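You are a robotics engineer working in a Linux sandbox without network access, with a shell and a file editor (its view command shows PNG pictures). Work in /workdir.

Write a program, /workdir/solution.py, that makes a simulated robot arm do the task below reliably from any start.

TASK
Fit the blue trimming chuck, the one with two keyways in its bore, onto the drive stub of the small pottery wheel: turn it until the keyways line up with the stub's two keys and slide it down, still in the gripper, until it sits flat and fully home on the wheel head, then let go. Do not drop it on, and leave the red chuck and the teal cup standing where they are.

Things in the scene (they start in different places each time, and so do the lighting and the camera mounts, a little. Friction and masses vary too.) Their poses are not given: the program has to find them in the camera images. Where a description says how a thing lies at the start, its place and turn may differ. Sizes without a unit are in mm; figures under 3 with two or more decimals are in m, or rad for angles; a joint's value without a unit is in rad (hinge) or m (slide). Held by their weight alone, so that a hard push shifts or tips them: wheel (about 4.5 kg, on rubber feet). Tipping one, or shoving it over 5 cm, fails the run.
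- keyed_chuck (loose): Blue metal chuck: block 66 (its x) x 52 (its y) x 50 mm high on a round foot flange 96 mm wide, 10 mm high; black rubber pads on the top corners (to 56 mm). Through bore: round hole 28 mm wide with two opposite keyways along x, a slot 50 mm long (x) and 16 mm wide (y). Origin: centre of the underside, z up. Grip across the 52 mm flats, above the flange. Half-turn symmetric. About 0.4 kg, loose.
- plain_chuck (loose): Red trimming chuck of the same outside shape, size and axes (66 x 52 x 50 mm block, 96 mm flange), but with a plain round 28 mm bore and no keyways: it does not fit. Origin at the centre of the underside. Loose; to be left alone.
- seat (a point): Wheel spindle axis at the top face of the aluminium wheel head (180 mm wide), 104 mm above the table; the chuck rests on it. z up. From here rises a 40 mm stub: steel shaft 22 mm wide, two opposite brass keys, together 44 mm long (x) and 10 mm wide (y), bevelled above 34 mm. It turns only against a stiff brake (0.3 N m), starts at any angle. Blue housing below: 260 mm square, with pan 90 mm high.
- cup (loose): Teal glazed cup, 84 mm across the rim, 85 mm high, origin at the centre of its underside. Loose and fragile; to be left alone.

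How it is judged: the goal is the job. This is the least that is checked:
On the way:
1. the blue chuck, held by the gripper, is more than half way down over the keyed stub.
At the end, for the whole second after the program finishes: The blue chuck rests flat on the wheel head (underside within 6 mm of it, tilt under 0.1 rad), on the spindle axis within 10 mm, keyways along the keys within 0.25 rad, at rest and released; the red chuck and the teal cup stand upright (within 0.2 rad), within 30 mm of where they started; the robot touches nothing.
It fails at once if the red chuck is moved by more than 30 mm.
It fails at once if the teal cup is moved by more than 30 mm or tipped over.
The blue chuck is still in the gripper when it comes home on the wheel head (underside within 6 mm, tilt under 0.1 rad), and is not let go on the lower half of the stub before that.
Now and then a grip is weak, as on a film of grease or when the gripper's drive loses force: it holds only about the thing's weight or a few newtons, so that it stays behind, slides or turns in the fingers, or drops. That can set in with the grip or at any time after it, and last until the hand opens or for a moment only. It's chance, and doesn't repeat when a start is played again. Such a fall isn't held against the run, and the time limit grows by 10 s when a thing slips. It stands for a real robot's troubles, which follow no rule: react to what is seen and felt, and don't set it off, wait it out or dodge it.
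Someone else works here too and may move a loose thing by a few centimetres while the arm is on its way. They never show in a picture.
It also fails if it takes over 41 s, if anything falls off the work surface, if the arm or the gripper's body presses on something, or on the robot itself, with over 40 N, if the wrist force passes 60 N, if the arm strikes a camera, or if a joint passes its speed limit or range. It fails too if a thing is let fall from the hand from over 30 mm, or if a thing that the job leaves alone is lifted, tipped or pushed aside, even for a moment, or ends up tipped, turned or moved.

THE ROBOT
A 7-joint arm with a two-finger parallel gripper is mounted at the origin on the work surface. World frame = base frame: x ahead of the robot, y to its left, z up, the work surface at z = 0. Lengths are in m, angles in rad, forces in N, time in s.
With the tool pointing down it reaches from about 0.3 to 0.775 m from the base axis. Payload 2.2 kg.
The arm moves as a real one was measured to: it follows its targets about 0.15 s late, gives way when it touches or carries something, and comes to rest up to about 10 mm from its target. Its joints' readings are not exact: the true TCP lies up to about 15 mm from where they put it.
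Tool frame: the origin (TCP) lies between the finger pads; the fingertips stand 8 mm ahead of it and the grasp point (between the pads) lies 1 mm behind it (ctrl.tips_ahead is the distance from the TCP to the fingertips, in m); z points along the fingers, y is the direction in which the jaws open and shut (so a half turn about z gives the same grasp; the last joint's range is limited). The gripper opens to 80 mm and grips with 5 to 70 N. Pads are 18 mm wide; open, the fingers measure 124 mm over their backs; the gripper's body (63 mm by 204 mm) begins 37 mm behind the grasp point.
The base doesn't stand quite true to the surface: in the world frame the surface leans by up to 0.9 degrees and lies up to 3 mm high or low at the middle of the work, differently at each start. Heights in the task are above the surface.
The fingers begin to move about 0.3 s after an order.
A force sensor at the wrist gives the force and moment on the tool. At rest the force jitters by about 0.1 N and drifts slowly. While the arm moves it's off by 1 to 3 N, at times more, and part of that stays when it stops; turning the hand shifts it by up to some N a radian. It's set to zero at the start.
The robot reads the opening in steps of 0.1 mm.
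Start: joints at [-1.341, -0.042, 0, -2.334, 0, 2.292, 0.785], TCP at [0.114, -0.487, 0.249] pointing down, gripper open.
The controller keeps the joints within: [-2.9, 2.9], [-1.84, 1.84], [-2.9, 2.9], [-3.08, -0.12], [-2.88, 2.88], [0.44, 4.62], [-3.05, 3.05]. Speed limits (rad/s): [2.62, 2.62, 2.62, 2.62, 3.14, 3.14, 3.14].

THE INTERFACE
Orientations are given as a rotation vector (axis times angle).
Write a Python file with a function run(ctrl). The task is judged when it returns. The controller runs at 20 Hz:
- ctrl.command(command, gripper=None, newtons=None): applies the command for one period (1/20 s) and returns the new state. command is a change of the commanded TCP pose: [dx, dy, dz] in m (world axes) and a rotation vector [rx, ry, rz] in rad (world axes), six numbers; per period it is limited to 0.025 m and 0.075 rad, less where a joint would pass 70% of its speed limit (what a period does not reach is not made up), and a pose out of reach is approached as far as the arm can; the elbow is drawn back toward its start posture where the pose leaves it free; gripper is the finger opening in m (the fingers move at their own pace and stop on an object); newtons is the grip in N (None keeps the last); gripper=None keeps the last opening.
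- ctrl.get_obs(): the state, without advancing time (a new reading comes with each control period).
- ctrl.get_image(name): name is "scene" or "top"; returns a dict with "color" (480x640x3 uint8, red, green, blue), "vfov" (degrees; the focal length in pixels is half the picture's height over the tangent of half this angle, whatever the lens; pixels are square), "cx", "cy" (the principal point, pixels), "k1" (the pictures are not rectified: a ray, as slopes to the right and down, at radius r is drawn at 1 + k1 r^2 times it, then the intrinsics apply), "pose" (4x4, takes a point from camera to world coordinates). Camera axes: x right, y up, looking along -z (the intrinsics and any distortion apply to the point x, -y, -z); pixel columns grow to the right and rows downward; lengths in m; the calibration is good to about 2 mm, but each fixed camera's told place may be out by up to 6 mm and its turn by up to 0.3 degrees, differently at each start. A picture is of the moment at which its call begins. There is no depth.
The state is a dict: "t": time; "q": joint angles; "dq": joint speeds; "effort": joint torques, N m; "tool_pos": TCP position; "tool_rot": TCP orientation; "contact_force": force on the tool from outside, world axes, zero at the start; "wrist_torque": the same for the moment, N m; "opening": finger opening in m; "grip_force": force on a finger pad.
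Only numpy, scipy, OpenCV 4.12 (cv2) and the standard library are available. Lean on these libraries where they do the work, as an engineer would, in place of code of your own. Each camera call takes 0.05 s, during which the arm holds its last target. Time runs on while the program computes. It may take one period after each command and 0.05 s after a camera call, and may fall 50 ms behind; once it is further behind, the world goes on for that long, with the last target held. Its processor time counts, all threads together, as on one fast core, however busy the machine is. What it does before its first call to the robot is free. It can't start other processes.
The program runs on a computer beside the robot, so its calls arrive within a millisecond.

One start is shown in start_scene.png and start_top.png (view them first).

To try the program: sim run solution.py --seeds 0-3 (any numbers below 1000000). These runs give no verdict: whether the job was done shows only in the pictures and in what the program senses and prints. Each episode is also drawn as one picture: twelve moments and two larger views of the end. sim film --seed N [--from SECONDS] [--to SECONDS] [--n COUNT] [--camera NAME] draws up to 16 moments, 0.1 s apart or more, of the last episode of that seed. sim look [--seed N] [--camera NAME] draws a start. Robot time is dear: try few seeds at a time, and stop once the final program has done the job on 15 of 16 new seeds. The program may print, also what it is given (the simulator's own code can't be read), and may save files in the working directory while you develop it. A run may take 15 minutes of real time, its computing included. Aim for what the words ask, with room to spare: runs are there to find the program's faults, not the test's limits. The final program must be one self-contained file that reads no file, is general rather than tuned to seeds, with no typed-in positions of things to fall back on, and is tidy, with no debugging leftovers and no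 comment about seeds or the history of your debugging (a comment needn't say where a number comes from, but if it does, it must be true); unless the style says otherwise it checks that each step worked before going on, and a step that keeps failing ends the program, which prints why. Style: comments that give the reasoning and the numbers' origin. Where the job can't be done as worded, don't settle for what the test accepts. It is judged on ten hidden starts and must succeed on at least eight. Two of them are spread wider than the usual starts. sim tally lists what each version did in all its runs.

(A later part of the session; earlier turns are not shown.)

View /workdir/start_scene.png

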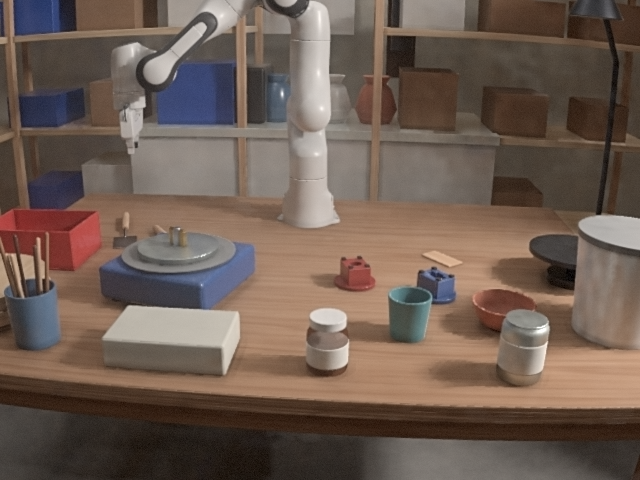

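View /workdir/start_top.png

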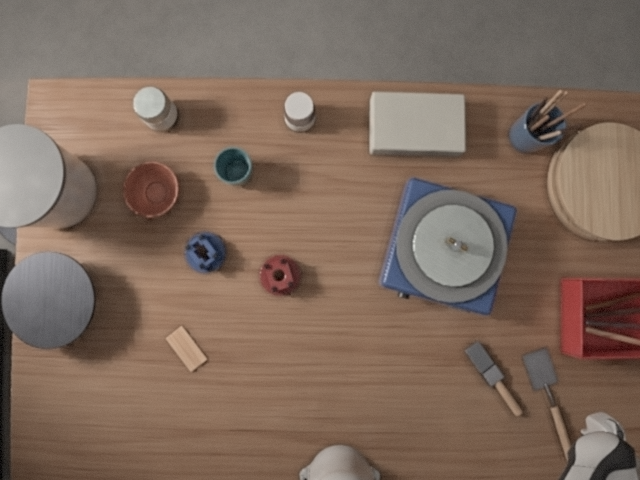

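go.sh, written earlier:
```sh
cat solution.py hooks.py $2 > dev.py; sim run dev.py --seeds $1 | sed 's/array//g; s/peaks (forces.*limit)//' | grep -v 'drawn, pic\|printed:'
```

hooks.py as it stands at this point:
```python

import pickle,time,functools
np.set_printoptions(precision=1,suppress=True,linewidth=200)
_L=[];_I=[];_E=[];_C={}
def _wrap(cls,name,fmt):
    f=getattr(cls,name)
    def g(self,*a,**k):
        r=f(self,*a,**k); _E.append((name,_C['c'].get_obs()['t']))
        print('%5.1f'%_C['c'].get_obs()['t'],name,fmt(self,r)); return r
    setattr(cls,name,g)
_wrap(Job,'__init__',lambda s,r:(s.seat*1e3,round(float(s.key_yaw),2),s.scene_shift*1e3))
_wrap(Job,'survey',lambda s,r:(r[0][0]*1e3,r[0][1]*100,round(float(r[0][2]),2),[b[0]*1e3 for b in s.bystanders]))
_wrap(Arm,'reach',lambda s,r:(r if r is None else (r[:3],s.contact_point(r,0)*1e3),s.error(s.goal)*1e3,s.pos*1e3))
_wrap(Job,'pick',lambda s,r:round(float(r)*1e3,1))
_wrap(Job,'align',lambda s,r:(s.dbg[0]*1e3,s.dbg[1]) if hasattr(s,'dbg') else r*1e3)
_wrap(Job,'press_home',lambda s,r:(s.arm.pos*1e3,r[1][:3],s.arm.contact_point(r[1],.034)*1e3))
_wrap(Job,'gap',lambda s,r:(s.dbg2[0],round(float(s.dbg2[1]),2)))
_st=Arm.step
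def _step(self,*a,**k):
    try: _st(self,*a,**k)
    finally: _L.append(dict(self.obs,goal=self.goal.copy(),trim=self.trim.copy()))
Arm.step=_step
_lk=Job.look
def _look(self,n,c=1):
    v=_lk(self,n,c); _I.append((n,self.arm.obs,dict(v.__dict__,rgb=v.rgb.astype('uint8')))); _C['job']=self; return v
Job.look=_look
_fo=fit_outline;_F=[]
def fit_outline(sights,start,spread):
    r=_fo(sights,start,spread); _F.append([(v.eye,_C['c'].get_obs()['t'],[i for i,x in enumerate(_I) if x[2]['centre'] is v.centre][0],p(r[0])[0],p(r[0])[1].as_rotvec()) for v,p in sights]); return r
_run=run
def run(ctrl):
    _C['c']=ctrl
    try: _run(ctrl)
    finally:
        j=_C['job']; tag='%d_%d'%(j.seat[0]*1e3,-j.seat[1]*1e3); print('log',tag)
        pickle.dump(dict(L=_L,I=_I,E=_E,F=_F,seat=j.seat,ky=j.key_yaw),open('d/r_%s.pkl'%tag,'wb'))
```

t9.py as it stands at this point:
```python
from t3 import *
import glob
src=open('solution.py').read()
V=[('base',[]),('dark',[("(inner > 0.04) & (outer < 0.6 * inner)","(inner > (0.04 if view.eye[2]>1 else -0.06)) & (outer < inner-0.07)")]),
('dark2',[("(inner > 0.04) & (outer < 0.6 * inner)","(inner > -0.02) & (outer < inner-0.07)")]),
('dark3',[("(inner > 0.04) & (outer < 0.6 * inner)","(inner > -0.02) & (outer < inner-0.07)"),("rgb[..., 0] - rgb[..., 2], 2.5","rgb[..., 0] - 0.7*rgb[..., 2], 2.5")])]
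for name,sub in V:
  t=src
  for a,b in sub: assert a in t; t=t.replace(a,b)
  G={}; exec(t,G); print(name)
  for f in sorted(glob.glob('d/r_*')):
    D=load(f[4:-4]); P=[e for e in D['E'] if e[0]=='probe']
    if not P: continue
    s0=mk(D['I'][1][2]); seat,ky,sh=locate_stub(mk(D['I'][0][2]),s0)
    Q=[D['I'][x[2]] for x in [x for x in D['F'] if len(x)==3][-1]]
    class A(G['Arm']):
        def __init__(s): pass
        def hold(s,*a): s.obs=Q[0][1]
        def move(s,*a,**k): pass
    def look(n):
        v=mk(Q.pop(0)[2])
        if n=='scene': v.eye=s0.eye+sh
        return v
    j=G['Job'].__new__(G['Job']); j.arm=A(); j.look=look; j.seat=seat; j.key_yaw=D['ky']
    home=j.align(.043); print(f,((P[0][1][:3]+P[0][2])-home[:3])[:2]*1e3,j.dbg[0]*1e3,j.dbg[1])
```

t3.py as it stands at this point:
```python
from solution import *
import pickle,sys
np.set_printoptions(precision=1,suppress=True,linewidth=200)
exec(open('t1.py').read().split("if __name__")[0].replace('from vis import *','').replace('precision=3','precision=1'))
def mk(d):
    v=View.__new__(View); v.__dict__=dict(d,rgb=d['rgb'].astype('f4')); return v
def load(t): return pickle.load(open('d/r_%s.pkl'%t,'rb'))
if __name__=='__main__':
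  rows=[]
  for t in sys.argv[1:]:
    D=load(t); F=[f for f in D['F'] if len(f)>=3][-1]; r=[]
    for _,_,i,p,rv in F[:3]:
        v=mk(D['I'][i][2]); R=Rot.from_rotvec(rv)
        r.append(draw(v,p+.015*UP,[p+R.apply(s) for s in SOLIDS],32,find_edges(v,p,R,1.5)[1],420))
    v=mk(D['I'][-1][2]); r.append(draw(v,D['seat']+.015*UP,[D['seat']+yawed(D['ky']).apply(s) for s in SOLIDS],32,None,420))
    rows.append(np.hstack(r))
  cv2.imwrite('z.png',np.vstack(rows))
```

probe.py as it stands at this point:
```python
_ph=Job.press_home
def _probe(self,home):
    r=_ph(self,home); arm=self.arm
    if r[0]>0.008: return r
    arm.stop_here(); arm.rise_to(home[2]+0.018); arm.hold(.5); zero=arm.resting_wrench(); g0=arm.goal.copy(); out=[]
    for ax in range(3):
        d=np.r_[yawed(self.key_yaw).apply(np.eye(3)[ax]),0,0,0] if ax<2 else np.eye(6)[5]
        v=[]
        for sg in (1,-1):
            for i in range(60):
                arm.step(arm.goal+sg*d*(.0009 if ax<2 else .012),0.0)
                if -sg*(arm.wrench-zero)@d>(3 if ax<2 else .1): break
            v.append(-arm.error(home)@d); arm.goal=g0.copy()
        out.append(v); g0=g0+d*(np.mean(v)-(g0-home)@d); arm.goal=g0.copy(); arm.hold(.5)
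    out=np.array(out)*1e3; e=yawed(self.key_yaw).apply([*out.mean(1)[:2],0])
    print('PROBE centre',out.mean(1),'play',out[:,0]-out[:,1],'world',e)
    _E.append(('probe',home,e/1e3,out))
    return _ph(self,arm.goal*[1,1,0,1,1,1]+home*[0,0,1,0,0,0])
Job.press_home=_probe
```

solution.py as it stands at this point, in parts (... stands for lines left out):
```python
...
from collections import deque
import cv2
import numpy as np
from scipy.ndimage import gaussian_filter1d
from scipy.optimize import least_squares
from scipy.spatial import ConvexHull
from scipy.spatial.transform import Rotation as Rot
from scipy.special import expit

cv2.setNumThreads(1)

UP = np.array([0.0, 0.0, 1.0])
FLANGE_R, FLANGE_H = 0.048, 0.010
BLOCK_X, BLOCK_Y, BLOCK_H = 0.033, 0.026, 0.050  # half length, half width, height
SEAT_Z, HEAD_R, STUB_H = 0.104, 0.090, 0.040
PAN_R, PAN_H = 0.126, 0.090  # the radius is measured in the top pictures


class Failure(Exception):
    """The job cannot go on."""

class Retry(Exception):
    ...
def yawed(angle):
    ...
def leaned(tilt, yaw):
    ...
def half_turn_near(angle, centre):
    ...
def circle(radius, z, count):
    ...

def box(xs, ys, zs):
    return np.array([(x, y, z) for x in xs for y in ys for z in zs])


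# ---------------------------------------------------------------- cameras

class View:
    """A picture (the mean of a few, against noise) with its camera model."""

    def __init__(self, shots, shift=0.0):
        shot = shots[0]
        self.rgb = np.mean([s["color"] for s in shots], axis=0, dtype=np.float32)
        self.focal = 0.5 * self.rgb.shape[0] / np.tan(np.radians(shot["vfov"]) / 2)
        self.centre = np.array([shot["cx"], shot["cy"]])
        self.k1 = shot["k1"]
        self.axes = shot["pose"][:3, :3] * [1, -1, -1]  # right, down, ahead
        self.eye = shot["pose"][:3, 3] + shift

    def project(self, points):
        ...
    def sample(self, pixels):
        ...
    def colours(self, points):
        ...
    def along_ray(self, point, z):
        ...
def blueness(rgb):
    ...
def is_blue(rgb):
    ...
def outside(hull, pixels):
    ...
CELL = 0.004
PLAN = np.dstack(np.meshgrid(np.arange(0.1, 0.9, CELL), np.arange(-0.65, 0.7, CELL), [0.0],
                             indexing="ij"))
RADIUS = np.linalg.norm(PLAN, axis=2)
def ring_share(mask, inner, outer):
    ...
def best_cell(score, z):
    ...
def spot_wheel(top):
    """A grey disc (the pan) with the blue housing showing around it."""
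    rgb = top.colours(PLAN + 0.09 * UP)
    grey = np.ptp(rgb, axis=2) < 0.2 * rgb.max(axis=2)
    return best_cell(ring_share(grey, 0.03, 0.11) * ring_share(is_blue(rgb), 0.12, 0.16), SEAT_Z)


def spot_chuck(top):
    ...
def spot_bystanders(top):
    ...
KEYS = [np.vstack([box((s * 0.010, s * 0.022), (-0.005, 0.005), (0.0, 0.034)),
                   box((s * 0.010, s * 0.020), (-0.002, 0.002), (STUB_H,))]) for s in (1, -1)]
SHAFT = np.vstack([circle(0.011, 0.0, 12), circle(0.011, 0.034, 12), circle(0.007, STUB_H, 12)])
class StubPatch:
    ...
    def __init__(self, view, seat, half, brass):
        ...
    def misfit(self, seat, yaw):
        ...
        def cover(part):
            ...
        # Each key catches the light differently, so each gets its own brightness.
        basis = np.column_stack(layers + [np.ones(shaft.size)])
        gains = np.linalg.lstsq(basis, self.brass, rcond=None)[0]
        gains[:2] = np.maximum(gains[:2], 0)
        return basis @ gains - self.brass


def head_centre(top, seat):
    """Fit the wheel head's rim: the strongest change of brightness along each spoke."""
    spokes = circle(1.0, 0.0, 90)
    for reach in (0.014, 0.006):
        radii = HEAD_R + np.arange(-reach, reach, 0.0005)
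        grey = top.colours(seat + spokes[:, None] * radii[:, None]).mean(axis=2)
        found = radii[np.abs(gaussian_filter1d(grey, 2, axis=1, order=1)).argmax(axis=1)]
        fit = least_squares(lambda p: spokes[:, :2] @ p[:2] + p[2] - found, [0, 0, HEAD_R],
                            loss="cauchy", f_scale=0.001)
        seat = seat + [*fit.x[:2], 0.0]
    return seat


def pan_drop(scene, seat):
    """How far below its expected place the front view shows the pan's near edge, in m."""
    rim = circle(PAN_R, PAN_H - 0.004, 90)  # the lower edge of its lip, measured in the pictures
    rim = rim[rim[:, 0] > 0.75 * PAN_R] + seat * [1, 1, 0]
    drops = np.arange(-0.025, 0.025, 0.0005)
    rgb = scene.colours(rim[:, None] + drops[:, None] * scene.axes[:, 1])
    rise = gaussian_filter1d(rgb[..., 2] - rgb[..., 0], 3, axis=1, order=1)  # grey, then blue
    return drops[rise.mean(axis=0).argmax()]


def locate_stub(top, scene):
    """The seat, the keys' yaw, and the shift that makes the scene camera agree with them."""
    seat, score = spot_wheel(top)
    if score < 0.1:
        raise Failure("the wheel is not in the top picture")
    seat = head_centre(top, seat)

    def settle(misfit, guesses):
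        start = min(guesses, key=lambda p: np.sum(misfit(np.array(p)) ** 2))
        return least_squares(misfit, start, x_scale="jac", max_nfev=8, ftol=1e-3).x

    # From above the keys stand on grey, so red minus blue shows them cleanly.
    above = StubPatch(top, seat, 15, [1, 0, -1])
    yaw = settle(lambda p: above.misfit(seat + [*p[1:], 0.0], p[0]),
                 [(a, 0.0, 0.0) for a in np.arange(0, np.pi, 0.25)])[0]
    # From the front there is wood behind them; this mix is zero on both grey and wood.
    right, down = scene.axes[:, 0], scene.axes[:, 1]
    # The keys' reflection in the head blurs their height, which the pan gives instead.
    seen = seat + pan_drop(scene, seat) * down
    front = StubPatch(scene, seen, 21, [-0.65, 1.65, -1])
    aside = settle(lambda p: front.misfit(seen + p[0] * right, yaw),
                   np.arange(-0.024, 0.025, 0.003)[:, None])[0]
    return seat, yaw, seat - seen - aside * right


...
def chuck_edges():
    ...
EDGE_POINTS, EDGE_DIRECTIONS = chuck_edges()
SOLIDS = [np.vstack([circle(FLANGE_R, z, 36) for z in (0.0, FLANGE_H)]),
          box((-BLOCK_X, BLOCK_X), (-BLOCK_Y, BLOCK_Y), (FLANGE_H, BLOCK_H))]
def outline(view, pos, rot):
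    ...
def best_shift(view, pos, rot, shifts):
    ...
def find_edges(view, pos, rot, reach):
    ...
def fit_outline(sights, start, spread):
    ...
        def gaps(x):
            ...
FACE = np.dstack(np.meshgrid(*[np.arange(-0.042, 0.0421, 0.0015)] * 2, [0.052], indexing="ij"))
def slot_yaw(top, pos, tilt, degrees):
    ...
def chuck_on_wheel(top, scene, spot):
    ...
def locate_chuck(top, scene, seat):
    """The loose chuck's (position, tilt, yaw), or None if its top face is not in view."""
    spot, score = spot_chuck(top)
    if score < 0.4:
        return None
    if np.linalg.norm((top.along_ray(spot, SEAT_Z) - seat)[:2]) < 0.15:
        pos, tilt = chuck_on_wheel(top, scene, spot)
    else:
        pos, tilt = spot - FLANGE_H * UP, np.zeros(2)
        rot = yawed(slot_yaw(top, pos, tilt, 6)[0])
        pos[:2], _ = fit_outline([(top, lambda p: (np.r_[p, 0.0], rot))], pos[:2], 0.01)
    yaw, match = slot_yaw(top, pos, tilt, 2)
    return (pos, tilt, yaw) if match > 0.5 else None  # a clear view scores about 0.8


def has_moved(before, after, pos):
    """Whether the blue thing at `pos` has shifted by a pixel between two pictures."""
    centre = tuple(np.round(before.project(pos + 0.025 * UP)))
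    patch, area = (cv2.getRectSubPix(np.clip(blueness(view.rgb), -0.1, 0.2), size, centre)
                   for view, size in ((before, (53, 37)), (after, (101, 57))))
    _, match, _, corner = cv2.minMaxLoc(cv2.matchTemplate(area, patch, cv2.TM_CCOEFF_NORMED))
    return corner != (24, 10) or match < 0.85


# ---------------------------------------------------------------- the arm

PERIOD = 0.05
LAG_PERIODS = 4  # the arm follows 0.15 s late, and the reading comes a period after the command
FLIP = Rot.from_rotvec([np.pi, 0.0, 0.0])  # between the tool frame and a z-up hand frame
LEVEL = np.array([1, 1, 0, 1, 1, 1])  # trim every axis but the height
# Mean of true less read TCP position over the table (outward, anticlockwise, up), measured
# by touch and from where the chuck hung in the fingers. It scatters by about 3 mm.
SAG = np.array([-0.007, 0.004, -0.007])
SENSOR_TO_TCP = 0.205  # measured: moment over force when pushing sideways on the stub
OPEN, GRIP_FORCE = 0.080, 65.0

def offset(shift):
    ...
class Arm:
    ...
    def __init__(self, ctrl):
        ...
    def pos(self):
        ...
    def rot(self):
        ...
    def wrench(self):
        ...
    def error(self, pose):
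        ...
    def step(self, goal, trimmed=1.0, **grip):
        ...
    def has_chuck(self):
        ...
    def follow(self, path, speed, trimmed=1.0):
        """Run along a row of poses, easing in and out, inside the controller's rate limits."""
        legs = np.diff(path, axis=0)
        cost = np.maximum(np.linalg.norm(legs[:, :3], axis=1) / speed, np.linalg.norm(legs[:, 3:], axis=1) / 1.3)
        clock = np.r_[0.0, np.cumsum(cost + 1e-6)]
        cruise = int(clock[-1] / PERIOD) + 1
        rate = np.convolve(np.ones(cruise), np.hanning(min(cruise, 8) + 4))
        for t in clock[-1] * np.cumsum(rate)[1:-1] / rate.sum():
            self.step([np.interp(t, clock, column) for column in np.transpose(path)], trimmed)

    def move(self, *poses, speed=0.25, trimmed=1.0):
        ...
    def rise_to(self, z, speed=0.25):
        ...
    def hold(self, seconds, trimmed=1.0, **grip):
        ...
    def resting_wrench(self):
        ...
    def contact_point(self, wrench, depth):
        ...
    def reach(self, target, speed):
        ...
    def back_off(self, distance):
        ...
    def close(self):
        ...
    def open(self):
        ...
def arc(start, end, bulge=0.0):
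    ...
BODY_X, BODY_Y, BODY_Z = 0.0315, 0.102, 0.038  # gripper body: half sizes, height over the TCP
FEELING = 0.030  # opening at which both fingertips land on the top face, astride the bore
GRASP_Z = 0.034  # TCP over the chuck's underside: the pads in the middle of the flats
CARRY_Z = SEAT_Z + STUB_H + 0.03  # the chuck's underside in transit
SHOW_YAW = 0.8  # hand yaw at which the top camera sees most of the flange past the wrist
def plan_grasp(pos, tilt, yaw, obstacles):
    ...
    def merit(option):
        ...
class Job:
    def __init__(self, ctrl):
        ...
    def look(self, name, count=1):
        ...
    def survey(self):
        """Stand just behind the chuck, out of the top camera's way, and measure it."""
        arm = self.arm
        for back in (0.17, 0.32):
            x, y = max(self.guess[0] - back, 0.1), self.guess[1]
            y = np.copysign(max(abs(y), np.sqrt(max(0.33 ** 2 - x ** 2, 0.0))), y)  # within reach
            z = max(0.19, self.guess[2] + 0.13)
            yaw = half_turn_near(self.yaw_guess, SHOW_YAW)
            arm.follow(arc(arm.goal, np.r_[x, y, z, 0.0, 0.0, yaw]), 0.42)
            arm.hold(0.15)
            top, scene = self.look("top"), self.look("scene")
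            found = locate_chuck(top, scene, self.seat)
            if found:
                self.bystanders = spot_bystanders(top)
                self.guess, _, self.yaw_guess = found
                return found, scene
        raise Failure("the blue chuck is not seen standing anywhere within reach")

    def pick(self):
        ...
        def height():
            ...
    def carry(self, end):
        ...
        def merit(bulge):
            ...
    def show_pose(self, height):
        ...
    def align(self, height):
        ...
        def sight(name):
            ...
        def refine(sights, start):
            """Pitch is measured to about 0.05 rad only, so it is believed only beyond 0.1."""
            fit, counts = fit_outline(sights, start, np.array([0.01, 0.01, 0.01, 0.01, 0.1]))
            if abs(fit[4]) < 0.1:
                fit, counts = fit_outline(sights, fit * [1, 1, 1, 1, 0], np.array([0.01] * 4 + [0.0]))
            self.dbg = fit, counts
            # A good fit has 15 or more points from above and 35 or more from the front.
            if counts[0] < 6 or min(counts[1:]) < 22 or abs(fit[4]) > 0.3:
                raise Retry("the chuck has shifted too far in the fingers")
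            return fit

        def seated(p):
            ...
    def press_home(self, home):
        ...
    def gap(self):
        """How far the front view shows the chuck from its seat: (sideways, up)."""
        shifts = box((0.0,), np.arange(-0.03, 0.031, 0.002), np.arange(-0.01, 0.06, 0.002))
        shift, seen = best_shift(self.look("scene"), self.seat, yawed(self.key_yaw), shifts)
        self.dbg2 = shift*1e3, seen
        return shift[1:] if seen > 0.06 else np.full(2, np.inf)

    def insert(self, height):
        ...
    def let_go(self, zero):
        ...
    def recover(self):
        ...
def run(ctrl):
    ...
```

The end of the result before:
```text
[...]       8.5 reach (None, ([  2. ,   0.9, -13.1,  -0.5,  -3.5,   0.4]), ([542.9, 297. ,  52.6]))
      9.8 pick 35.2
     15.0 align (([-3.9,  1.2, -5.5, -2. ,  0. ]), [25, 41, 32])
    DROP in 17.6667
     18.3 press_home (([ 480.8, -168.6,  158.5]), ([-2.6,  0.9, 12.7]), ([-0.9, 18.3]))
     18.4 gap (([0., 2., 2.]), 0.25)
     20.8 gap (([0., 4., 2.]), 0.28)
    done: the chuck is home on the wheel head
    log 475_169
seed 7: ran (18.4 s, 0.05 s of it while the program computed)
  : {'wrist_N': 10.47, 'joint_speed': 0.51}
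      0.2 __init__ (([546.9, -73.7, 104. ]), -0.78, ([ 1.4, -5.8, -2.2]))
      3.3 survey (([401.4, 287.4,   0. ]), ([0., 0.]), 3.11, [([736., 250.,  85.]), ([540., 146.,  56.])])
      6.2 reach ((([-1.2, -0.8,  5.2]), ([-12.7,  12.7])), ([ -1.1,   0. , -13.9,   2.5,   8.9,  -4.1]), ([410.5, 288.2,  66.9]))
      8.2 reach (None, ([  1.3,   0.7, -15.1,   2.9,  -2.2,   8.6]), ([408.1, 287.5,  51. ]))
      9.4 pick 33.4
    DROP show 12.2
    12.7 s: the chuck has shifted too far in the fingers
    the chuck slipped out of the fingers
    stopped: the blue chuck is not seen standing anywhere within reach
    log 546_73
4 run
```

```bash
cd /workdir; cat > t11.py <<'E'
from t3 import *
rows=[]
for t,ii in [a.split(':') for a in sys.argv[1:]]:
    D=load(t); r=[]
    for i in eval(ii):
        n,o,v=D['I'][i]; v=mk(v); r.append(draw(v,D['seat']+[0,.06,-.03],[],110,None,470)); print(n,o['t'],o['tool_pos'])
    rows.append(np.hstack(r))
cv2.imwrite('z.png',np.vstack(rows))
E
python3 t11.py 537_286:5,6,-3,-2 476_233:5,6,7,-1 546_73:-4,-3,-2,-1
```

View /workdir/z.png

```text
top 14.75 [ 0.3 -0.1  0.2]
scene 14.75 [ 0.3 -0.1  0.2]
top 38.85 [ 0.4 -0.1  0.2]
scene 38.85 [ 0.4 -0.1  0.2]
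top 12.75 [ 0.5 -0.2  0.2]
top 15.6 [ 0.3 -0.2  0.2]
scene 15.6 [ 0.3 -0.2  0.2]
scene 31.8083 [ 0.5 -0.2  0.2]
top 15.75 [ 0.3 -0.1  0.2]
scene 15.75 [ 0.3 -0.1  0.2]
top 17.0 [ 0.1 -0.3  0.2]
scene 17.0 [ 0.1 -0.3  0.2]
```

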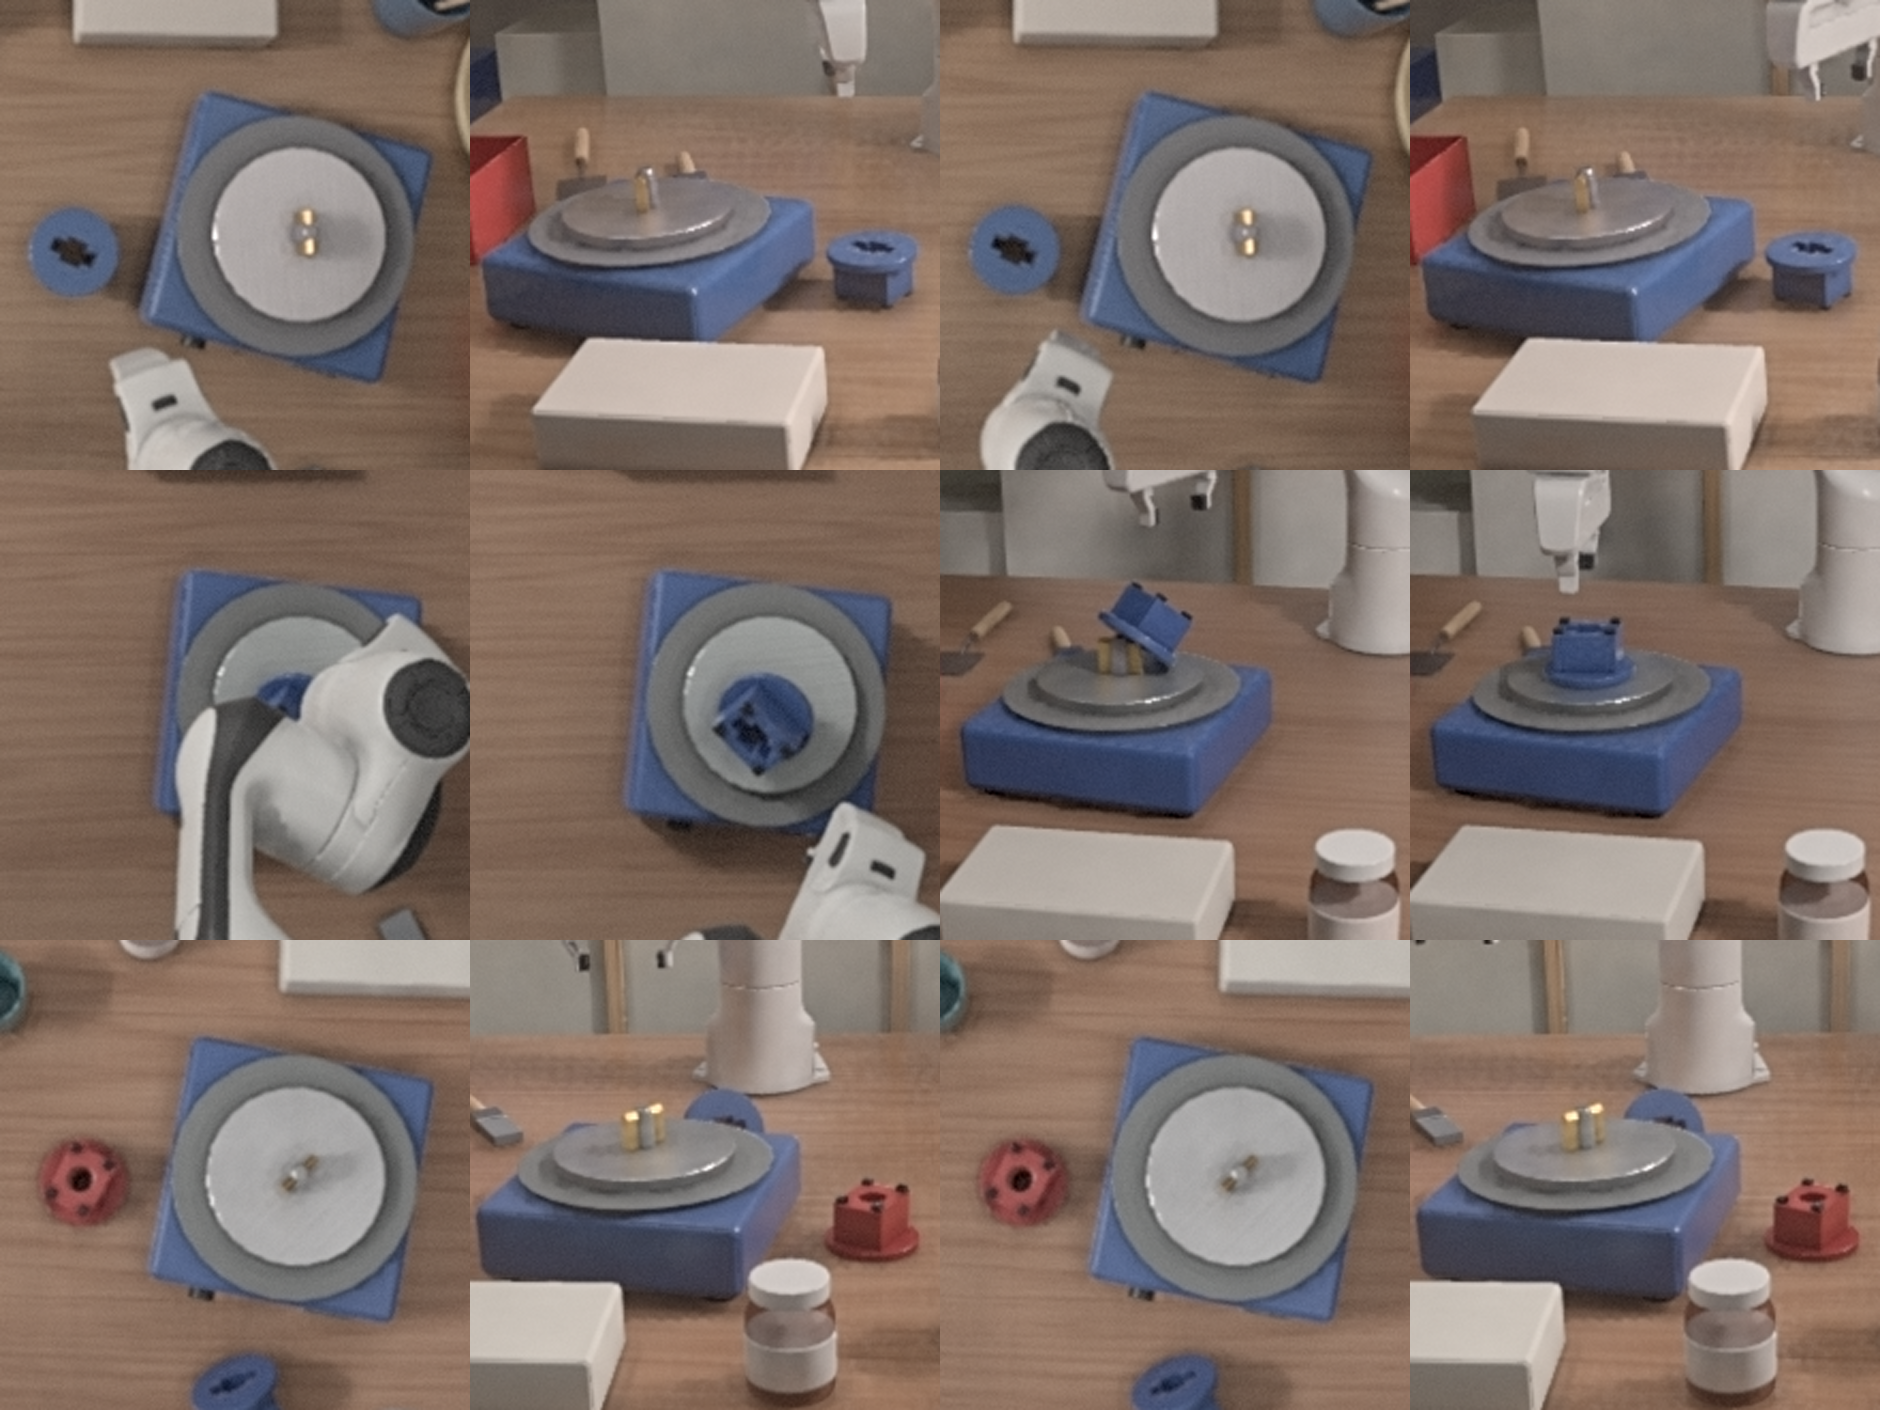

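```bash
cd /workdir; python3 - <<'E'
s=open('solution.py').read()
def rep(a,b):
    global s
    assert s.count(a)==1,(s.count(a),a); s=s.replace(a,b)
def between(a,b,new):
    global s
    i=s.index(a); j=s.index(b,i) if b else len(s); s=s[:i]+new+s[j:]
between("def head_centre","def pan_drop",'''def rim_centre(top, centre, radius, reach, mix):
    """Fit a level circle to the strongest change of a colour mix along each spoke."""
    spokes = circle(1.0, 0.0, 90)
    radii = radius + np.arange(-reach, reach, 0.0005)
    shade = top.colours(centre + spokes[:, None] * radii[:, None]) @ mix
    found = radii[np.abs(gaussian_filter1d(shade, 2, axis=1, order=1)).argmax(axis=1)]
    fit = least_squares(lambda p: spokes[:, :2] @ p[:2] + p[2] - found, [0, 0, radius],
                        loss="cauchy", f_scale=0.001)
    return centre + [*fit.x[:2], 0.0]


''')
rep('''    seat, score = spot_wheel(top)
''','''    pan, score = spot_wheel(top)
''')
rep("    seat = head_centre(top, seat)\n",'''    # The pan's rim always stands out in colour; the head's, grey on grey, only refines it.
    pan = rim_centre(top, pan, PAN_R, 0.018, [1, 0, -1])
    seat = rim_centre(top, np.r_[pan[:2], SEAT_Z], HEAD_R, 0.005, [1, 1, 1])
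''')
rep("PLAN + 0.09 * UP","PLAN + PAN_H * UP"); rep("0.12, 0.16), SEAT_Z)","0.12, 0.16), PAN_H)")
rep("        cost = np.maximum(np.linalg.norm(legs[:, :3], axis=1) / speed, np.linalg.norm(legs[:, 3:], axis=1) / 1.3)\n",
'''        swing = np.diff([np.arctan2(pose[1], pose[0]) for pose in path])
        # Seconds per leg. The limits are 1.5 rad/s for the hand, 1.8 for the base and 2.2 for the wrist.
        cost = np.max([np.linalg.norm(legs[:, :3], axis=1) / speed, np.linalg.norm(legs[:, 3:], axis=1) / 1.3,
                       np.abs(swing) / 1.4, np.abs(legs[:, 5] - swing) / 1.8], axis=0)
''')
rep("            self.dbg = fit, counts\n",""); rep("        self.dbg2 = shift*1e3, seen\n","")
open('solution.py','w').write(s)
h=open('hooks.py').read()
h=h.replace("(s.dbg[0]*1e3,s.dbg[1]) if hasattr(s,'dbg') else r*1e3","(_C['fit'][0]*1e3,_C['fit'][1])").replace("r=_fo(sights,start,spread);","r=_fo(sights,start,spread); _C['fit']=r;").replace("(s.dbg2[0],round(float(s.dbg2[1]),2))","r*1e3")
open('hooks.py','w').write(h)
E
cat > t12.py <<'E'
from t3 import *
import glob,copy
D=load('537_286')
for i in (2,5):
    top=mk(D['I'][i][2]); sp,sc=spot_chuck(top); r=locate_chuck(top,mk(D['I'][i+1][2]),D['seat']); print(i,sc,slot_yaw(top,r[0],r[1],2))
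D=load('476_233'); top=mk(D['I'][6][2]); r=locate_chuck(top,mk(D['I'][7][2]),D['seat']); print(spot_chuck(top)[1],slot_yaw(top,r[0],r[1],2))
for f in sorted(glob.glob('d/r_*')):
    D=load(f[4:-4]); out=[]; base=None
    for g in ([1,1,1],[1.1,1,.9],[.9,1,1.1],[.5,.5,.5],[1.3,1.3,1.3],[1,1.08,1],[1,.93,1]):
        V=[mk(D['I'][i][2]) for i in range(4)]
        for v in V: v.rgb=np.clip(v.rgb*np.float32(g),0,255)
        try:
            seat,ky,sh=locate_stub(V[0],V[1]); c=locate_chuck(V[2],V[3],seat); x=np.r_[seat[:2]*1e3,ky*100,sh[1:]*1e3,c[0][:2]*1e3,c[2]*20]
            if base is None: base=x; print(f,(seat-D['seat'])[:2]*1e3,'%.2f'%slot_yaw(V[2],c[0],c[1],2)[1],end=' ')
            print('%.1f/%d/%.2f'%(np.abs(x-base).max(),len(spot_bystanders(V[2])),spot_chuck(V[2])[1]),end=' ')
        except Exception as e: print('FAIL',str(e)[:20],end=' ')
    print()
E
python3 t12.py
```

```text
2 0.9382716 (np.float64(1.9547687622336491), np.float64(0.8455481119040326))
5 1.0 (np.float64(1.1519173063162575), np.float64(0.5771224543705262))
1.0 (np.float64(0.7330382858376184), np.float64(0.5605080078488052))
d/r_383_281.pkl [0. 0.] 0.82 0.0/2/0.93 FAIL the wheel is not in  3.3/2/1.00 0.0/2/0.92 0.2/2/0.93 0.2/1/0.84 0.1/2/0.93 
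d/r_397_322.pkl [-0.1  0. ] 0.82 0.0/2/0.97 6.1/1/0.76 3.2/2/1.00 0.0/2/0.96 0.0/2/0.97 0.2/1/0.91 0.3/2/0.97 
d/r_428_174.pkl [-0.  0.] 0.81 0.0/2/0.90 FAIL 'NoneType' object is 1.3/2/1.00 0.0/2/0.89 2.3/2/0.91 0.7/1/0.80 0.5/2/0.90 
d/r_469_221.pkl [0.  0.1] 0.82 0.0/2/0.91 FAIL the wheel is not in  2.7/1/0.99 0.2/2/0.90 2.6/2/0.91 2.9/1/0.86 0.0/1/0.91 
d/r_475_169.pkl [0. 0.] 0.83 0.0/2/0.78 FAIL the wheel is not in  2.1/1/0.99 0.1/2/0.77 0.1/2/0.78 0.1/1/0.64 0.0/2/0.78 
d/r_476_233.pkl [0. 2.] 0.84 0.0/2/0.98 2.9/1/0.81 1.9/1/1.00 0.0/2/0.98 0.0/2/0.98 0.1/1/0.95 0.1/1/0.98 
d/r_488_300.pkl [-0. -0.] 0.80 0.0/2/0.94 3.7/1/0.70 1.4/0/1.00 0.0/2/0.93 0.0/2/0.94 0.3/1/0.91 0.5/1/0.94 
d/r_509_266.pkl [ 0.  -0.1] 0.77 0.0/2/0.93 FAIL the wheel is not in  2.3/2/1.00 0.7/2/0.93 0.0/2/0.94 1.5/1/0.89 2.1/2/0.93 
d/r_519_191.pkl [0.4 1.4] 0.81 0.0/2/0.94 4.9/1/0.45 2.2/1/1.00 0.8/2/0.93 1.0/2/0.95 0.4/1/0.88 0.4/1/0.94 
d/r_526_190.pkl [ 0.1 -0. ] 0.82 0.0/2/0.97 1.4/1/0.74 2.8/1/1.00 0.0/2/0.96 0.0/2/0.97 0.7/1/0.90 0.3/2/0.97 
d/r_537_286.pkl [-0.  -0.1] 0.85 0.0/2/0.94 FAIL the wheel is not in  1.5/1/1.00 0.2/2/0.93 0.1/2/0.94 0.1/1/0.86 0.1/2/0.94 
d/r_546_73.pkl [ 0. -0.] 0.83 0.0/2/0.95 4.2/1/0.66 0.9/1/1.00 0.0/2/0.95 0.1/2/0.95 0.2/1/0.92 0.3/1/0.95 
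d/r_567_248.pkl [0.  0.1] 0.84 0.0/2/0.90 FAIL 'NoneType' object is 1.9/1/1.00 0.0/1/0.89 0.0/2/0.90 1.5/1/0.83 0.0/1/0.90 
d/r_568_284.pkl [-0. -0.] 0.78 0.0/2/0.97 FAIL the wheel is not in  1.9/1/1.00 0.0/2/0.96 1.5/2/0.97 0.8/1/0.94 1.5/2/0.97 
d/r_576_250.pkl [ 0. -0.] 0.84 0.0/2/0.92 FAIL 'NoneType' object is 1.4/1/1.00 0.0/2/0.91 0.4/2/0.93 0.1/1/0.85 0.0/2/0.92
```

```bash
cd /workdir; python3 - <<'E'
s=open('solution.py').read()
def rep(a,b):
    global s
    assert s.count(a)==1,(s.count(a),a); s=s.replace(a,b)
def between(a,b,new):
    global s
    i=s.index(a); j=s.index(b,i) if b else len(s); s=s[:i]+new+s[j:]
between("def rim_centre","def pan_drop",'''def pan_centre(top, centre):
    """Fit a circle to the pan's rim: the strongest change of colour along each spoke."""
    spokes = circle(1.0, 0.0, 90)
    radii = PAN_R + np.arange(-0.018, 0.018, 0.0005)
    warmth = top.colours(centre + spokes[:, None] * radii[:, None]) @ [1, 0, -1]
    found = radii[np.abs(gaussian_filter1d(warmth, 2, axis=1, order=1)).argmax(axis=1)]
    fit = least_squares(lambda p: spokes[:, :2] @ p[:2] + p[2] - found, [0, 0, PAN_R],
                        loss="cauchy", f_scale=0.001)
    return centre[:2] + fit.x[:2]


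''')
between("    # The pan's rim always","\n    def settle","    seat = np.r_[pan_centre(top, pan), SEAT_Z]\n")
rep("SEAT_Z, HEAD_R, STUB_H = 0.104, 0.090, 0.040","SEAT_Z, STUB_H = 0.104, 0.040")
rep('''        self.rgb = np.mean([s["color"] for s in shots], axis=0, dtype=np.float32)
''','''        self.rgb = np.mean([s["color"] for s in shots], axis=0, dtype=np.float32)
        self.rgb *= white_balance(self.rgb)
''')
rep("class View:",'''def white_balance(rgb):
    """Gains that take the light's tint out of the greyest things: floor, walls and robot."""
    pixels = rgb[::8, ::8].reshape(-1, 3)
    pixels = pixels[(pixels.max(axis=1) > 40) & (pixels.max(axis=1) < 245)]
    gains = np.ones(3, np.float32)
    for _ in range(3):
        colour = np.ptp(pixels * gains, axis=1) / pixels.max(axis=1)
        grey = np.median(pixels[colour < np.quantile(colour, 0.25)], axis=0)
        gains = grey.mean() / grey
    return gains


class View:''')
rep('''    yaw, match = slot_yaw(top, pos, tilt, 2)
    return (pos, tilt, yaw) if match > 0.5 else None  # a clear view scores about 0.8
''','''    yaw, match = slot_yaw(top, pos, tilt, 2)
    if match < 0.45:  # a level top face scores about 0.8, a steeply leaning one 0.55
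        return None
    if match < 0.7:  # the underside, with the same bore, scores about 0.6
        near = box((0.0,), *[np.arange(-0.012, 0.013, 0.002)] * 2)
        upright = best_shift(scene, pos, leaned(tilt, yaw), near)[1]
        if best_shift(scene, top.along_ray(spot, pos[2] + 0.056), yawed(yaw) * FLIP, near)[1] > upright:
            return None
    return pos, tilt, yaw
''')
rep("FLIP = Rot.from_rotvec([np.pi, 0.0, 0.0])  # between the tool frame and a z-up hand frame\n","")
rep("UP = np.array([0.0, 0.0, 1.0])\n","UP = np.array([0.0, 0.0, 1.0])\nFLIP = Rot.from_rotvec([np.pi, 0.0, 0.0])  # upside down; also takes the tool frame to a z-up hand frame\n")
rep("is not seen standing anywhere within reach","is not seen standing upright anywhere within reach")
open('solution.py','w').write(s)
E
sed -i "s/v.__dict__=dict(d,rgb=d\['rgb'\].astype('f4')); return v/v.__dict__=dict(d,rgb=d['rgb'].astype('f4')); v.rgb*=white_balance(v.rgb); return v/" t3.py
sed -i "s/for v in V: v.rgb=np.clip(v.rgb\*np.float32(g),0,255)/for v in V: v.rgb=np.clip(v.rgb*np.float32(g),0,255); v.rgb*=white_balance(v.rgb)/; s/print(i,sc,slot_yaw(top,r\[0\],r\[1\],2))/print(i,sc,r)/" t12.py
python3 t12.py
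python3 - <<'E'
t=open('t9.py').read()
t=t.replace("    j=G['Job']","    fo=G.setdefault('_fo',G['fit_outline']); R=[]; G['fit_outline']=lambda *a:(R.append(fo(*a)),R[-1])[1]\n    j=G['Job']").replace("j.dbg[0]*1e3,j.dbg[1]","R[-1][0]*1e3,R[-1][1]")
open('t9.py','w').write(t)
E
python3 t9.py
python3 - <<'E'
import pickle,glob
from solution import *
for f in sorted(glob.glob('d/g*')):
    d=pickle.load(open(f,'rb')); print([np.round(white_balance(d[n][0]['color'].astype('f4')),2) for n in('top','scene')],len(spot_bystanders(View(d['top']))))
E
```

```text
2 0.9814815 (array([0.5, 0.1, 0. ]), array([0., 0.]), np.float64(1.9547687622336491))
5 1.0 None
1.0 (np.float64(0.7330382858376184), np.float64(0.5099280246940328))
d/r_383_281.pkl [-0.7 -0.9] 0.82 0.0/2/0.99 0.0/2/0.99 252.9/1/1.00 0.0/2/0.99 0.1/2/0.99 0.0/2/0.99 0.1/2/0.99 
d/r_397_322.pkl [ 0.7 -0.4] 0.82 0.0/2/0.99 0.2/2/0.99 237.0/0/1.00 0.2/2/0.99 0.4/2/0.99 0.2/2/0.99 0.0/2/0.99 
d/r_428_174.pkl [0.7 0.5] 0.81 0.0/2/0.96 0.0/2/0.96 207.1/0/1.00 0.1/2/0.96 2.7/2/0.96 0.0/2/0.96 0.0/2/0.96 
d/r_469_221.pkl [-0.1 -0.1] 0.80 0.0/2/0.96 0.3/2/0.96 225.0/2/1.00 5.7/1/0.95 5.7/2/0.96 0.1/2/0.95 0.1/2/0.96 
d/r_475_169.pkl [0.2 0. ] 0.82 0.0/1/0.93 0.5/1/0.93 209.6/1/1.00 0.4/1/0.92 0.4/1/0.92 0.5/1/0.93 0.5/1/0.92 
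d/r_476_233.pkl [-0.4 -1.1] 0.83 0.0/2/1.00 0.0/2/1.00 209.3/1/1.00 0.0/2/1.00 0.4/2/1.00 0.4/2/1.00 0.0/2/1.00 
d/r_488_300.pkl [ 0.4 -1.4] 0.79 0.0/2/0.98 0.0/2/0.98 216.5/1/1.00 0.2/2/0.98 0.2/2/0.98 0.0/2/0.98 0.0/2/0.98 
d/r_509_266.pkl [-2.2  6.1] 0.70 0.0/2/0.97 0.1/2/0.97 220.7/1/1.00 0.2/2/0.97 0.1/2/0.97 0.1/2/0.97 0.0/2/0.97 
d/r_519_191.pkl [-0.7 -0.9] 0.81 0.0/2/0.97 0.1/2/0.97 209.4/0/1.00 0.1/2/0.97 0.7/2/0.97 0.0/2/0.97 0.0/2/0.97 
d/r_526_190.pkl [-2.   2.7] 0.81 0.0/2/1.00 0.0/2/1.00 286.9/1/1.00 0.0/2/1.00 0.5/2/1.00 0.0/2/1.00 0.0/2/1.00 
d/r_537_286.pkl [-1.  -0.7] 0.84 0.0/2/0.98 0.5/2/0.98 401.5/1/1.00 0.3/2/0.98 0.8/2/0.98 0.2/2/0.98 0.1/2/0.98 
d/r_546_73.pkl [-0.8  1.4] 0.82 0.0/2/0.99 0.0/2/0.99 209.8/0/1.00 0.1/2/0.98 0.2/2/0.99 0.1/2/0.99 0.0/2/0.99 
d/r_567_248.pkl [-1.1 -0.3] 0.84 0.0/2/0.97 0.5/2/0.96 211.8/1/1.00 0.0/2/0.96 1.6/2/0.97 0.5/2/0.96 1.5/2/0.96 
d/r_568_284.pkl [-0.1  0.3] 0.78 0.0/1/1.00 0.0/1/1.00 235.1/0/1.00 0.1/1/1.00 0.2/1/1.00 0.0/1/1.00 0.0/1/1.00 
d/r_576_250.pkl [-0.8 -0.3] 0.84 0.0/1/0.98 0.0/1/0.98 247.2/1/1.00 0.0/1/0.97 0.0/1/0.98 0.0/1/0.98 0.0/1/0.98 
base
d/r_428_174.pkl [-4.3  0.7] [-6.5  4.8  7.7  3.4  0. ] [20, 45, 50]
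dark
d/r_428_174.pkl [-4.9  0.7] [-7.4  3.7  7.6  4.6  0. ] [16, 37, 47]
dark2
d/r_428_174.pkl [-4.9  0.7] [-7.4  3.7  7.6  4.6  0. ] [16, 37, 47]
dark3
d/r_428_174.pkl [-1.6 -0.7] [-4.6  0.4  6.2  6.5  0. ] [30, 56, 55]
[array([0.97, 0.98, 1.06], dtype=float32), array([0.97, 1.  , 1.03], dtype=float32)] 2
[array([0.94, 1.  , 1.06], dtype=float32), array([0.95, 1.01, 1.05], dtype=float32)] 2
[array([0.96, 0.99, 1.05], dtype=float32), array([0.93, 1.  , 1.08], dtype=float32)] 2
[array([0.97, 1.  , 1.03], dtype=float32), array([0.93, 1.01, 1.07], dtype=float32)] 2
[array([0.97, 1.  , 1.03], dtype=float32), array([0.94, 1.  , 1.08], dtype=float32)] 2
[array([0.97, 0.99, 1.04], dtype=float32), array([0.96, 1.  , 1.04], dtype=float32)] 2
[array([0.96, 1.01, 1.03], dtype=float32), array([0.93, 1.  , 1.07], dtype=float32)] 2
[array([0.96, 0.99, 1.06], dtype=float32), array([0.92, 1.01, 1.09], dtype=float32)] 2
[array([0.96, 0.98, 1.06], dtype=float32), array([0.93, 0.99, 1.09], dtype=float32)] 2
[array([0.95, 0.99, 1.06], dtype=float32), array([0.94, 1.01, 1.06], dtype=float32)] 2
[array([0.96, 0.99, 1.05], dtype=float32), array([0.93, 1.02, 1.06], dtype=float32)] 2
[array([0.96, 1.  , 1.05], dtype=float32), array([0.95, 1.  , 1.05], dtype=float32)] 1
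```

```bash
cd /workdir; python3 - <<'E'
s=open('solution.py').read()
def rep(a,b):
    global s
    assert s.count(a)==1,(s.count(a),a); s=s.replace(a,b)
def between(a,b,new):
    global s
    i=s.index(a); j=s.index(b,i) if b else len(s); s=s[:i]+new+s[j:]
v=open('vis.py').read()
between("def pan_centre","def pan_drop",v[v.index("def head_centre"):v.index("def locate_stub")])
rep("    seat = np.r_[pan_centre(top, pan), SEAT_Z]\n","    seat = head_centre(top, top.along_ray(pan, PAN_H) + (SEAT_Z - PAN_H) * UP)\n".replace("top.along_ray(pan, PAN_H) + (SEAT_Z - PAN_H) * UP","np.r_[pan[:2], SEAT_Z]"))
rep("SEAT_Z, STUB_H = 0.104, 0.040","SEAT_Z, HEAD_R, STUB_H = 0.104, 0.090, 0.040")
rep("        self.rgb *= white_balance(self.rgb)\n","")
between("def white_balance","class View","")
rep('''    yaw = settle(lambda p: above.misfit(seat + [*p[1:], 0.0], p[0]),
                 [(a, 0.0, 0.0) for a in np.arange(0, np.pi, 0.25)])[0]
''','''    yaw, *miss = settle(lambda p: above.misfit(seat + [*p[1:], 0.0], p[0]),
                        [(a, 0.0, 0.0) for a in np.arange(0, np.pi, 0.25)])
    if np.linalg.norm(miss) > 0.004:  # they agree to 2.5 mm unless the grey rim is lost in the pan
        seat = seat + [*miss, 0.0]
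''')
rep("< 0.2 * rgb.max(axis=2)","< 0.25 * rgb.max(axis=2)")
open('solution.py','w').write(s)
E
sed -i 's/ v.rgb\*=white_balance(v.rgb);//' t3.py; sed -i 's/; v.rgb\*=white_balance(v.rgb)//; s/\[1.1,1,.9\],\[.9,1,1.1\]/[1.05,1,.95],[.95,1,1.05]/' t12.py; python3 t12.py; python3 t9.py
sed -i 's/r=_ph(self,home); arm=self.arm/r=_ph(self,home); arm=self.arm; h0=home/; s/if r\[0\]>0.008: return r/if arm.pos[2]-home[2]>0.01: return r/; s/arm.stop_here(); //' probe.py; sed -i 's/for ax in range(3)/for ax in range(2)/' probe.py; sh go.sh 20-27 probe.py | grep -v 'reach\|__init\|survey\|press_home'
```

```text
2 0.9382716 (array([0.5, 0.1, 0. ]), array([0., 0.]), np.float64(1.9547687622336491))
5 1.0 None
1.0 (np.float64(0.7330382858376184), np.float64(0.5605080078488052))
d/r_383_281.pkl [ 0. -0.] 0.82 0.0/2/0.93 3.2/1/0.83 2.1/2/0.99 0.0/2/0.92 0.2/2/0.93 0.2/1/0.84 0.1/2/0.93 
d/r_397_322.pkl [-0. -0.] 0.82 0.0/2/0.97 3.7/1/0.88 1.9/2/0.99 0.0/2/0.96 0.1/2/0.97 0.2/1/0.91 0.3/2/0.97 
d/r_428_174.pkl [-0.  0.] 0.81 0.0/2/0.90 5.7/1/0.79 1.0/2/0.97 0.0/2/0.89 2.3/2/0.91 0.8/1/0.80 0.5/2/0.90 
d/r_469_221.pkl [0. 0.] 0.82 0.0/2/0.91 2.8/2/0.84 1.4/2/0.97 0.2/2/0.90 2.6/2/0.91 2.9/1/0.86 0.0/1/0.91 
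d/r_475_169.pkl [-0. -0.] 0.83 0.0/2/0.78 3.1/1/0.46 1.4/1/0.93 0.1/2/0.77 0.1/2/0.78 0.1/1/0.64 0.0/2/0.78 
d/r_476_233.pkl [ 0. -0.] 0.84 0.0/2/0.98 1.9/2/0.90 0.9/2/1.00 0.0/2/0.98 0.0/2/0.98 0.1/1/0.95 0.1/1/0.98 
d/r_488_300.pkl [-0. -0.] 0.80 0.0/2/0.94 3.2/2/0.85 0.9/2/0.99 0.0/2/0.93 0.0/2/0.94 0.2/1/0.91 0.5/1/0.94 
d/r_509_266.pkl [0. 0.] 0.77 0.0/2/0.93 3.3/1/0.85 1.4/2/0.97 0.7/2/0.93 0.1/2/0.94 1.5/1/0.89 2.1/2/0.93 
d/r_519_191.pkl [0. 0.] 0.81 0.0/2/0.94 2.8/2/0.81 1.4/2/0.98 0.0/2/0.93 0.8/2/0.95 0.4/1/0.88 0.5/1/0.94 
d/r_526_190.pkl [0. 0.] 0.82 0.0/2/0.97 0.9/1/0.86 1.9/2/1.00 0.0/2/0.96 0.0/2/0.97 0.7/1/0.90 0.3/2/0.97 
d/r_537_286.pkl [-0. -0.] 0.85 0.0/2/0.94 2.8/2/0.86 0.9/2/0.99 0.2/2/0.93 0.0/2/0.94 0.1/1/0.86 0.1/2/0.94 
d/r_546_73.pkl [-0. -0.] 0.83 0.0/2/0.95 3.7/2/0.86 0.7/2/0.99 0.0/2/0.95 0.1/2/0.95 0.2/1/0.92 0.3/1/0.95 
d/r_567_248.pkl [ 0. -0.] 0.84 0.0/2/0.90 2.8/0/0.74 1.5/1/0.98 0.0/1/0.89 0.0/2/0.90 1.6/1/0.83 0.0/1/0.90 
d/r_568_284.pkl [-0.  0.] 0.78 0.0/2/0.97 3.2/2/0.87 1.5/1/1.00 0.0/2/0.96 1.5/2/0.97 0.9/1/0.94 1.5/2/0.97 
d/r_576_250.pkl [-0.  0.] 0.84 0.0/2/0.92 3.2/1/0.74 0.9/1/0.98 0.0/2/0.91 0.5/2/0.93 0.1/1/0.85 0.0/2/0.92 
base
d/r_428_174.pkl [-2.  -0.2] [-6.7 -2.6  5.2  9.7  0. ] [34, 40, 44]
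dark
d/r_428_174.pkl [-1.7 -0.3] [-6.1 -1.9  5.3  8.8  0. ] [34, 49, 53]
dark2
d/r_428_174.pkl [-1.6 -0.3] [-6.  -1.7  5.3  8.6  0. ] [33, 47, 54]
dark3
d/r_428_174.pkl [-1.4 -0.9] [-5.8 -2.1  4.8  8.4  0. ] [31, 46, 54]
seed 20: ran (27.65 s)
  : {'wrist_N': 12.95, 'joint_speed': 0.4}; upsets: ['keyed_chuck was moved 26 mm at 2.4 s']
      9.2 pick 35.7
     14.6 align (([-1.7, -0.1, -6.1,  0.4,  0. ]), [30, 35, 48])
    PROBE centre [-0.6  2. ] play [6.2 5.7] world [-0.   2.1  0. ]
     23.9 gap [0. 0.]
     26.4 gap [-2.  0.]
    done: the chuck is home on the wheel head
    log 446_145
seed 21: ran (26.83 s, 0.08 s of it while the program computed)
  : {'wrist_N': 9.9, 'joint_speed': 0.4}
      8.9 pick 34.3
     13.2 align (([  2. ,   9.6,  -7.9, -10.2,   0. ]), [19, 47, 69])
    PROBE centre [ 0.7 -0.1] play [6.  6.1] world [0.7 0.  0. ]
     23.0 gap [ 2. -2.]
     25.5 gap [0. 0.]
    done: the chuck is home on the wheel head
    log 492_88
seed 22: ran (28.72 s, 0.12 s of it while the program computed)
  : {'wrist_N': 12.57, 'joint_speed': 0.56}
    the grip feels weak: setting the chuck back and gripping again
     12.1 pick 39.8
     17.4 align (([-2.5,  2.8, -2.5, -4. ,  0. ]), [19, 42, 27])
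    PROBE centre [ 0.1 -0.5] play [6.2 4.8] world [ 0.  -0.5  0. ]
     25.5 gap [2. 2.]
     27.4 gap [0. 2.]
    done: the chuck is home on the wheel head
    log 572_200
seed 23: ran (27.35 s)
  : {'wrist_N': 15.06, 'joint_speed': 0.54}; upsets: ['keyed_chuck was moved 27 mm at 2.6 s']
      9.9 pick 36.1
     15.2 align (([-2.9,  0.2, -8.7, -5.3,  0. ]), [25, 50, 41])
    PROBE centre [-0.8 -0.8] play [6.2 5.5] world [-0.6 -1.   0. ]
     24.1 gap [2. 2.]
     26.1 gap [-2.  0.]
    done: the chuck is home on the wheel head
    log 535_142
seed 24: ran (28.1 s)
  : {'wrist_N': 12.64, 'joint_speed': 0.35}; upsets: ['keyed_chuck was moved 35 mm at 1.8 s']
      9.3 pick 32.5
     14.2 align (([-5.9, 16.5, -4. , -5.7,  0. ]), [11, 47, 34])
    PROBE centre [ 0.1 -0.7] play [6. 6.] world [ 0.2 -0.6  0. ]
     24.4 gap [-2. -2.]
     26.8 gap [2. 0.]
    done: the chuck is home on the wheel head
    log 591_288
seed 25: ran (26.7 s)
  : {'wrist_N': 13.51, 'joint_speed': 0.45}
      8.9 pick 34.3
     13.8 align (([-8.1,  2.1, -6. ,  7.5,  0. ]), [27, 46, 49])
    PROBE centre [-0.2 -0.9] play [5.7 0.8] world [ 0.9 -0.2  0. ]
     23.0 gap [0. 0.]
     25.4 gap [0. 0.]
    done: the chuck is home on the wheel head
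    log 454_212
seed 26: ran (28.16 s, 0.06 s of it while the program computed)
  : {'wrist_N': 15.26, 'joint_speed': 0.39}
     10.0 pick 33.8
     15.3 align (([-7.2, 10.6, -3.3,  1.7,  0. ]), [13, 48, 46])
    PROBE centre [-1.2 -1.6] play [6.  4.9] world [ 0.9 -1.9  0. ]
     24.4 gap [2. 2.]
     26.9 gap [2. 0.]
    done: the chuck is home on the wheel head
    log 474_337
seed 27: ran (26.3 s, 0.05 s of it while the program computed)
  : {'wrist_N': 13.7, 'joint_speed': 0.51}; upsets: ['keyed_chuck was moved 32 mm at 2.4 s']
      9.2 pick 35.4
     13.8 align (([ 3. ,  0.5, -4.5, -5.2,  0. ]), [22, 44, 50])
    PROBE centre [-1.2 -2.4] play [6.  5.3] world [ 1.8 -2.   0. ]
     22.6 gap [-2. -2.]
     25.0 gap [-2. -2.]
    done: the chuck is home on the wheel head
    log 437_121
8 run
```

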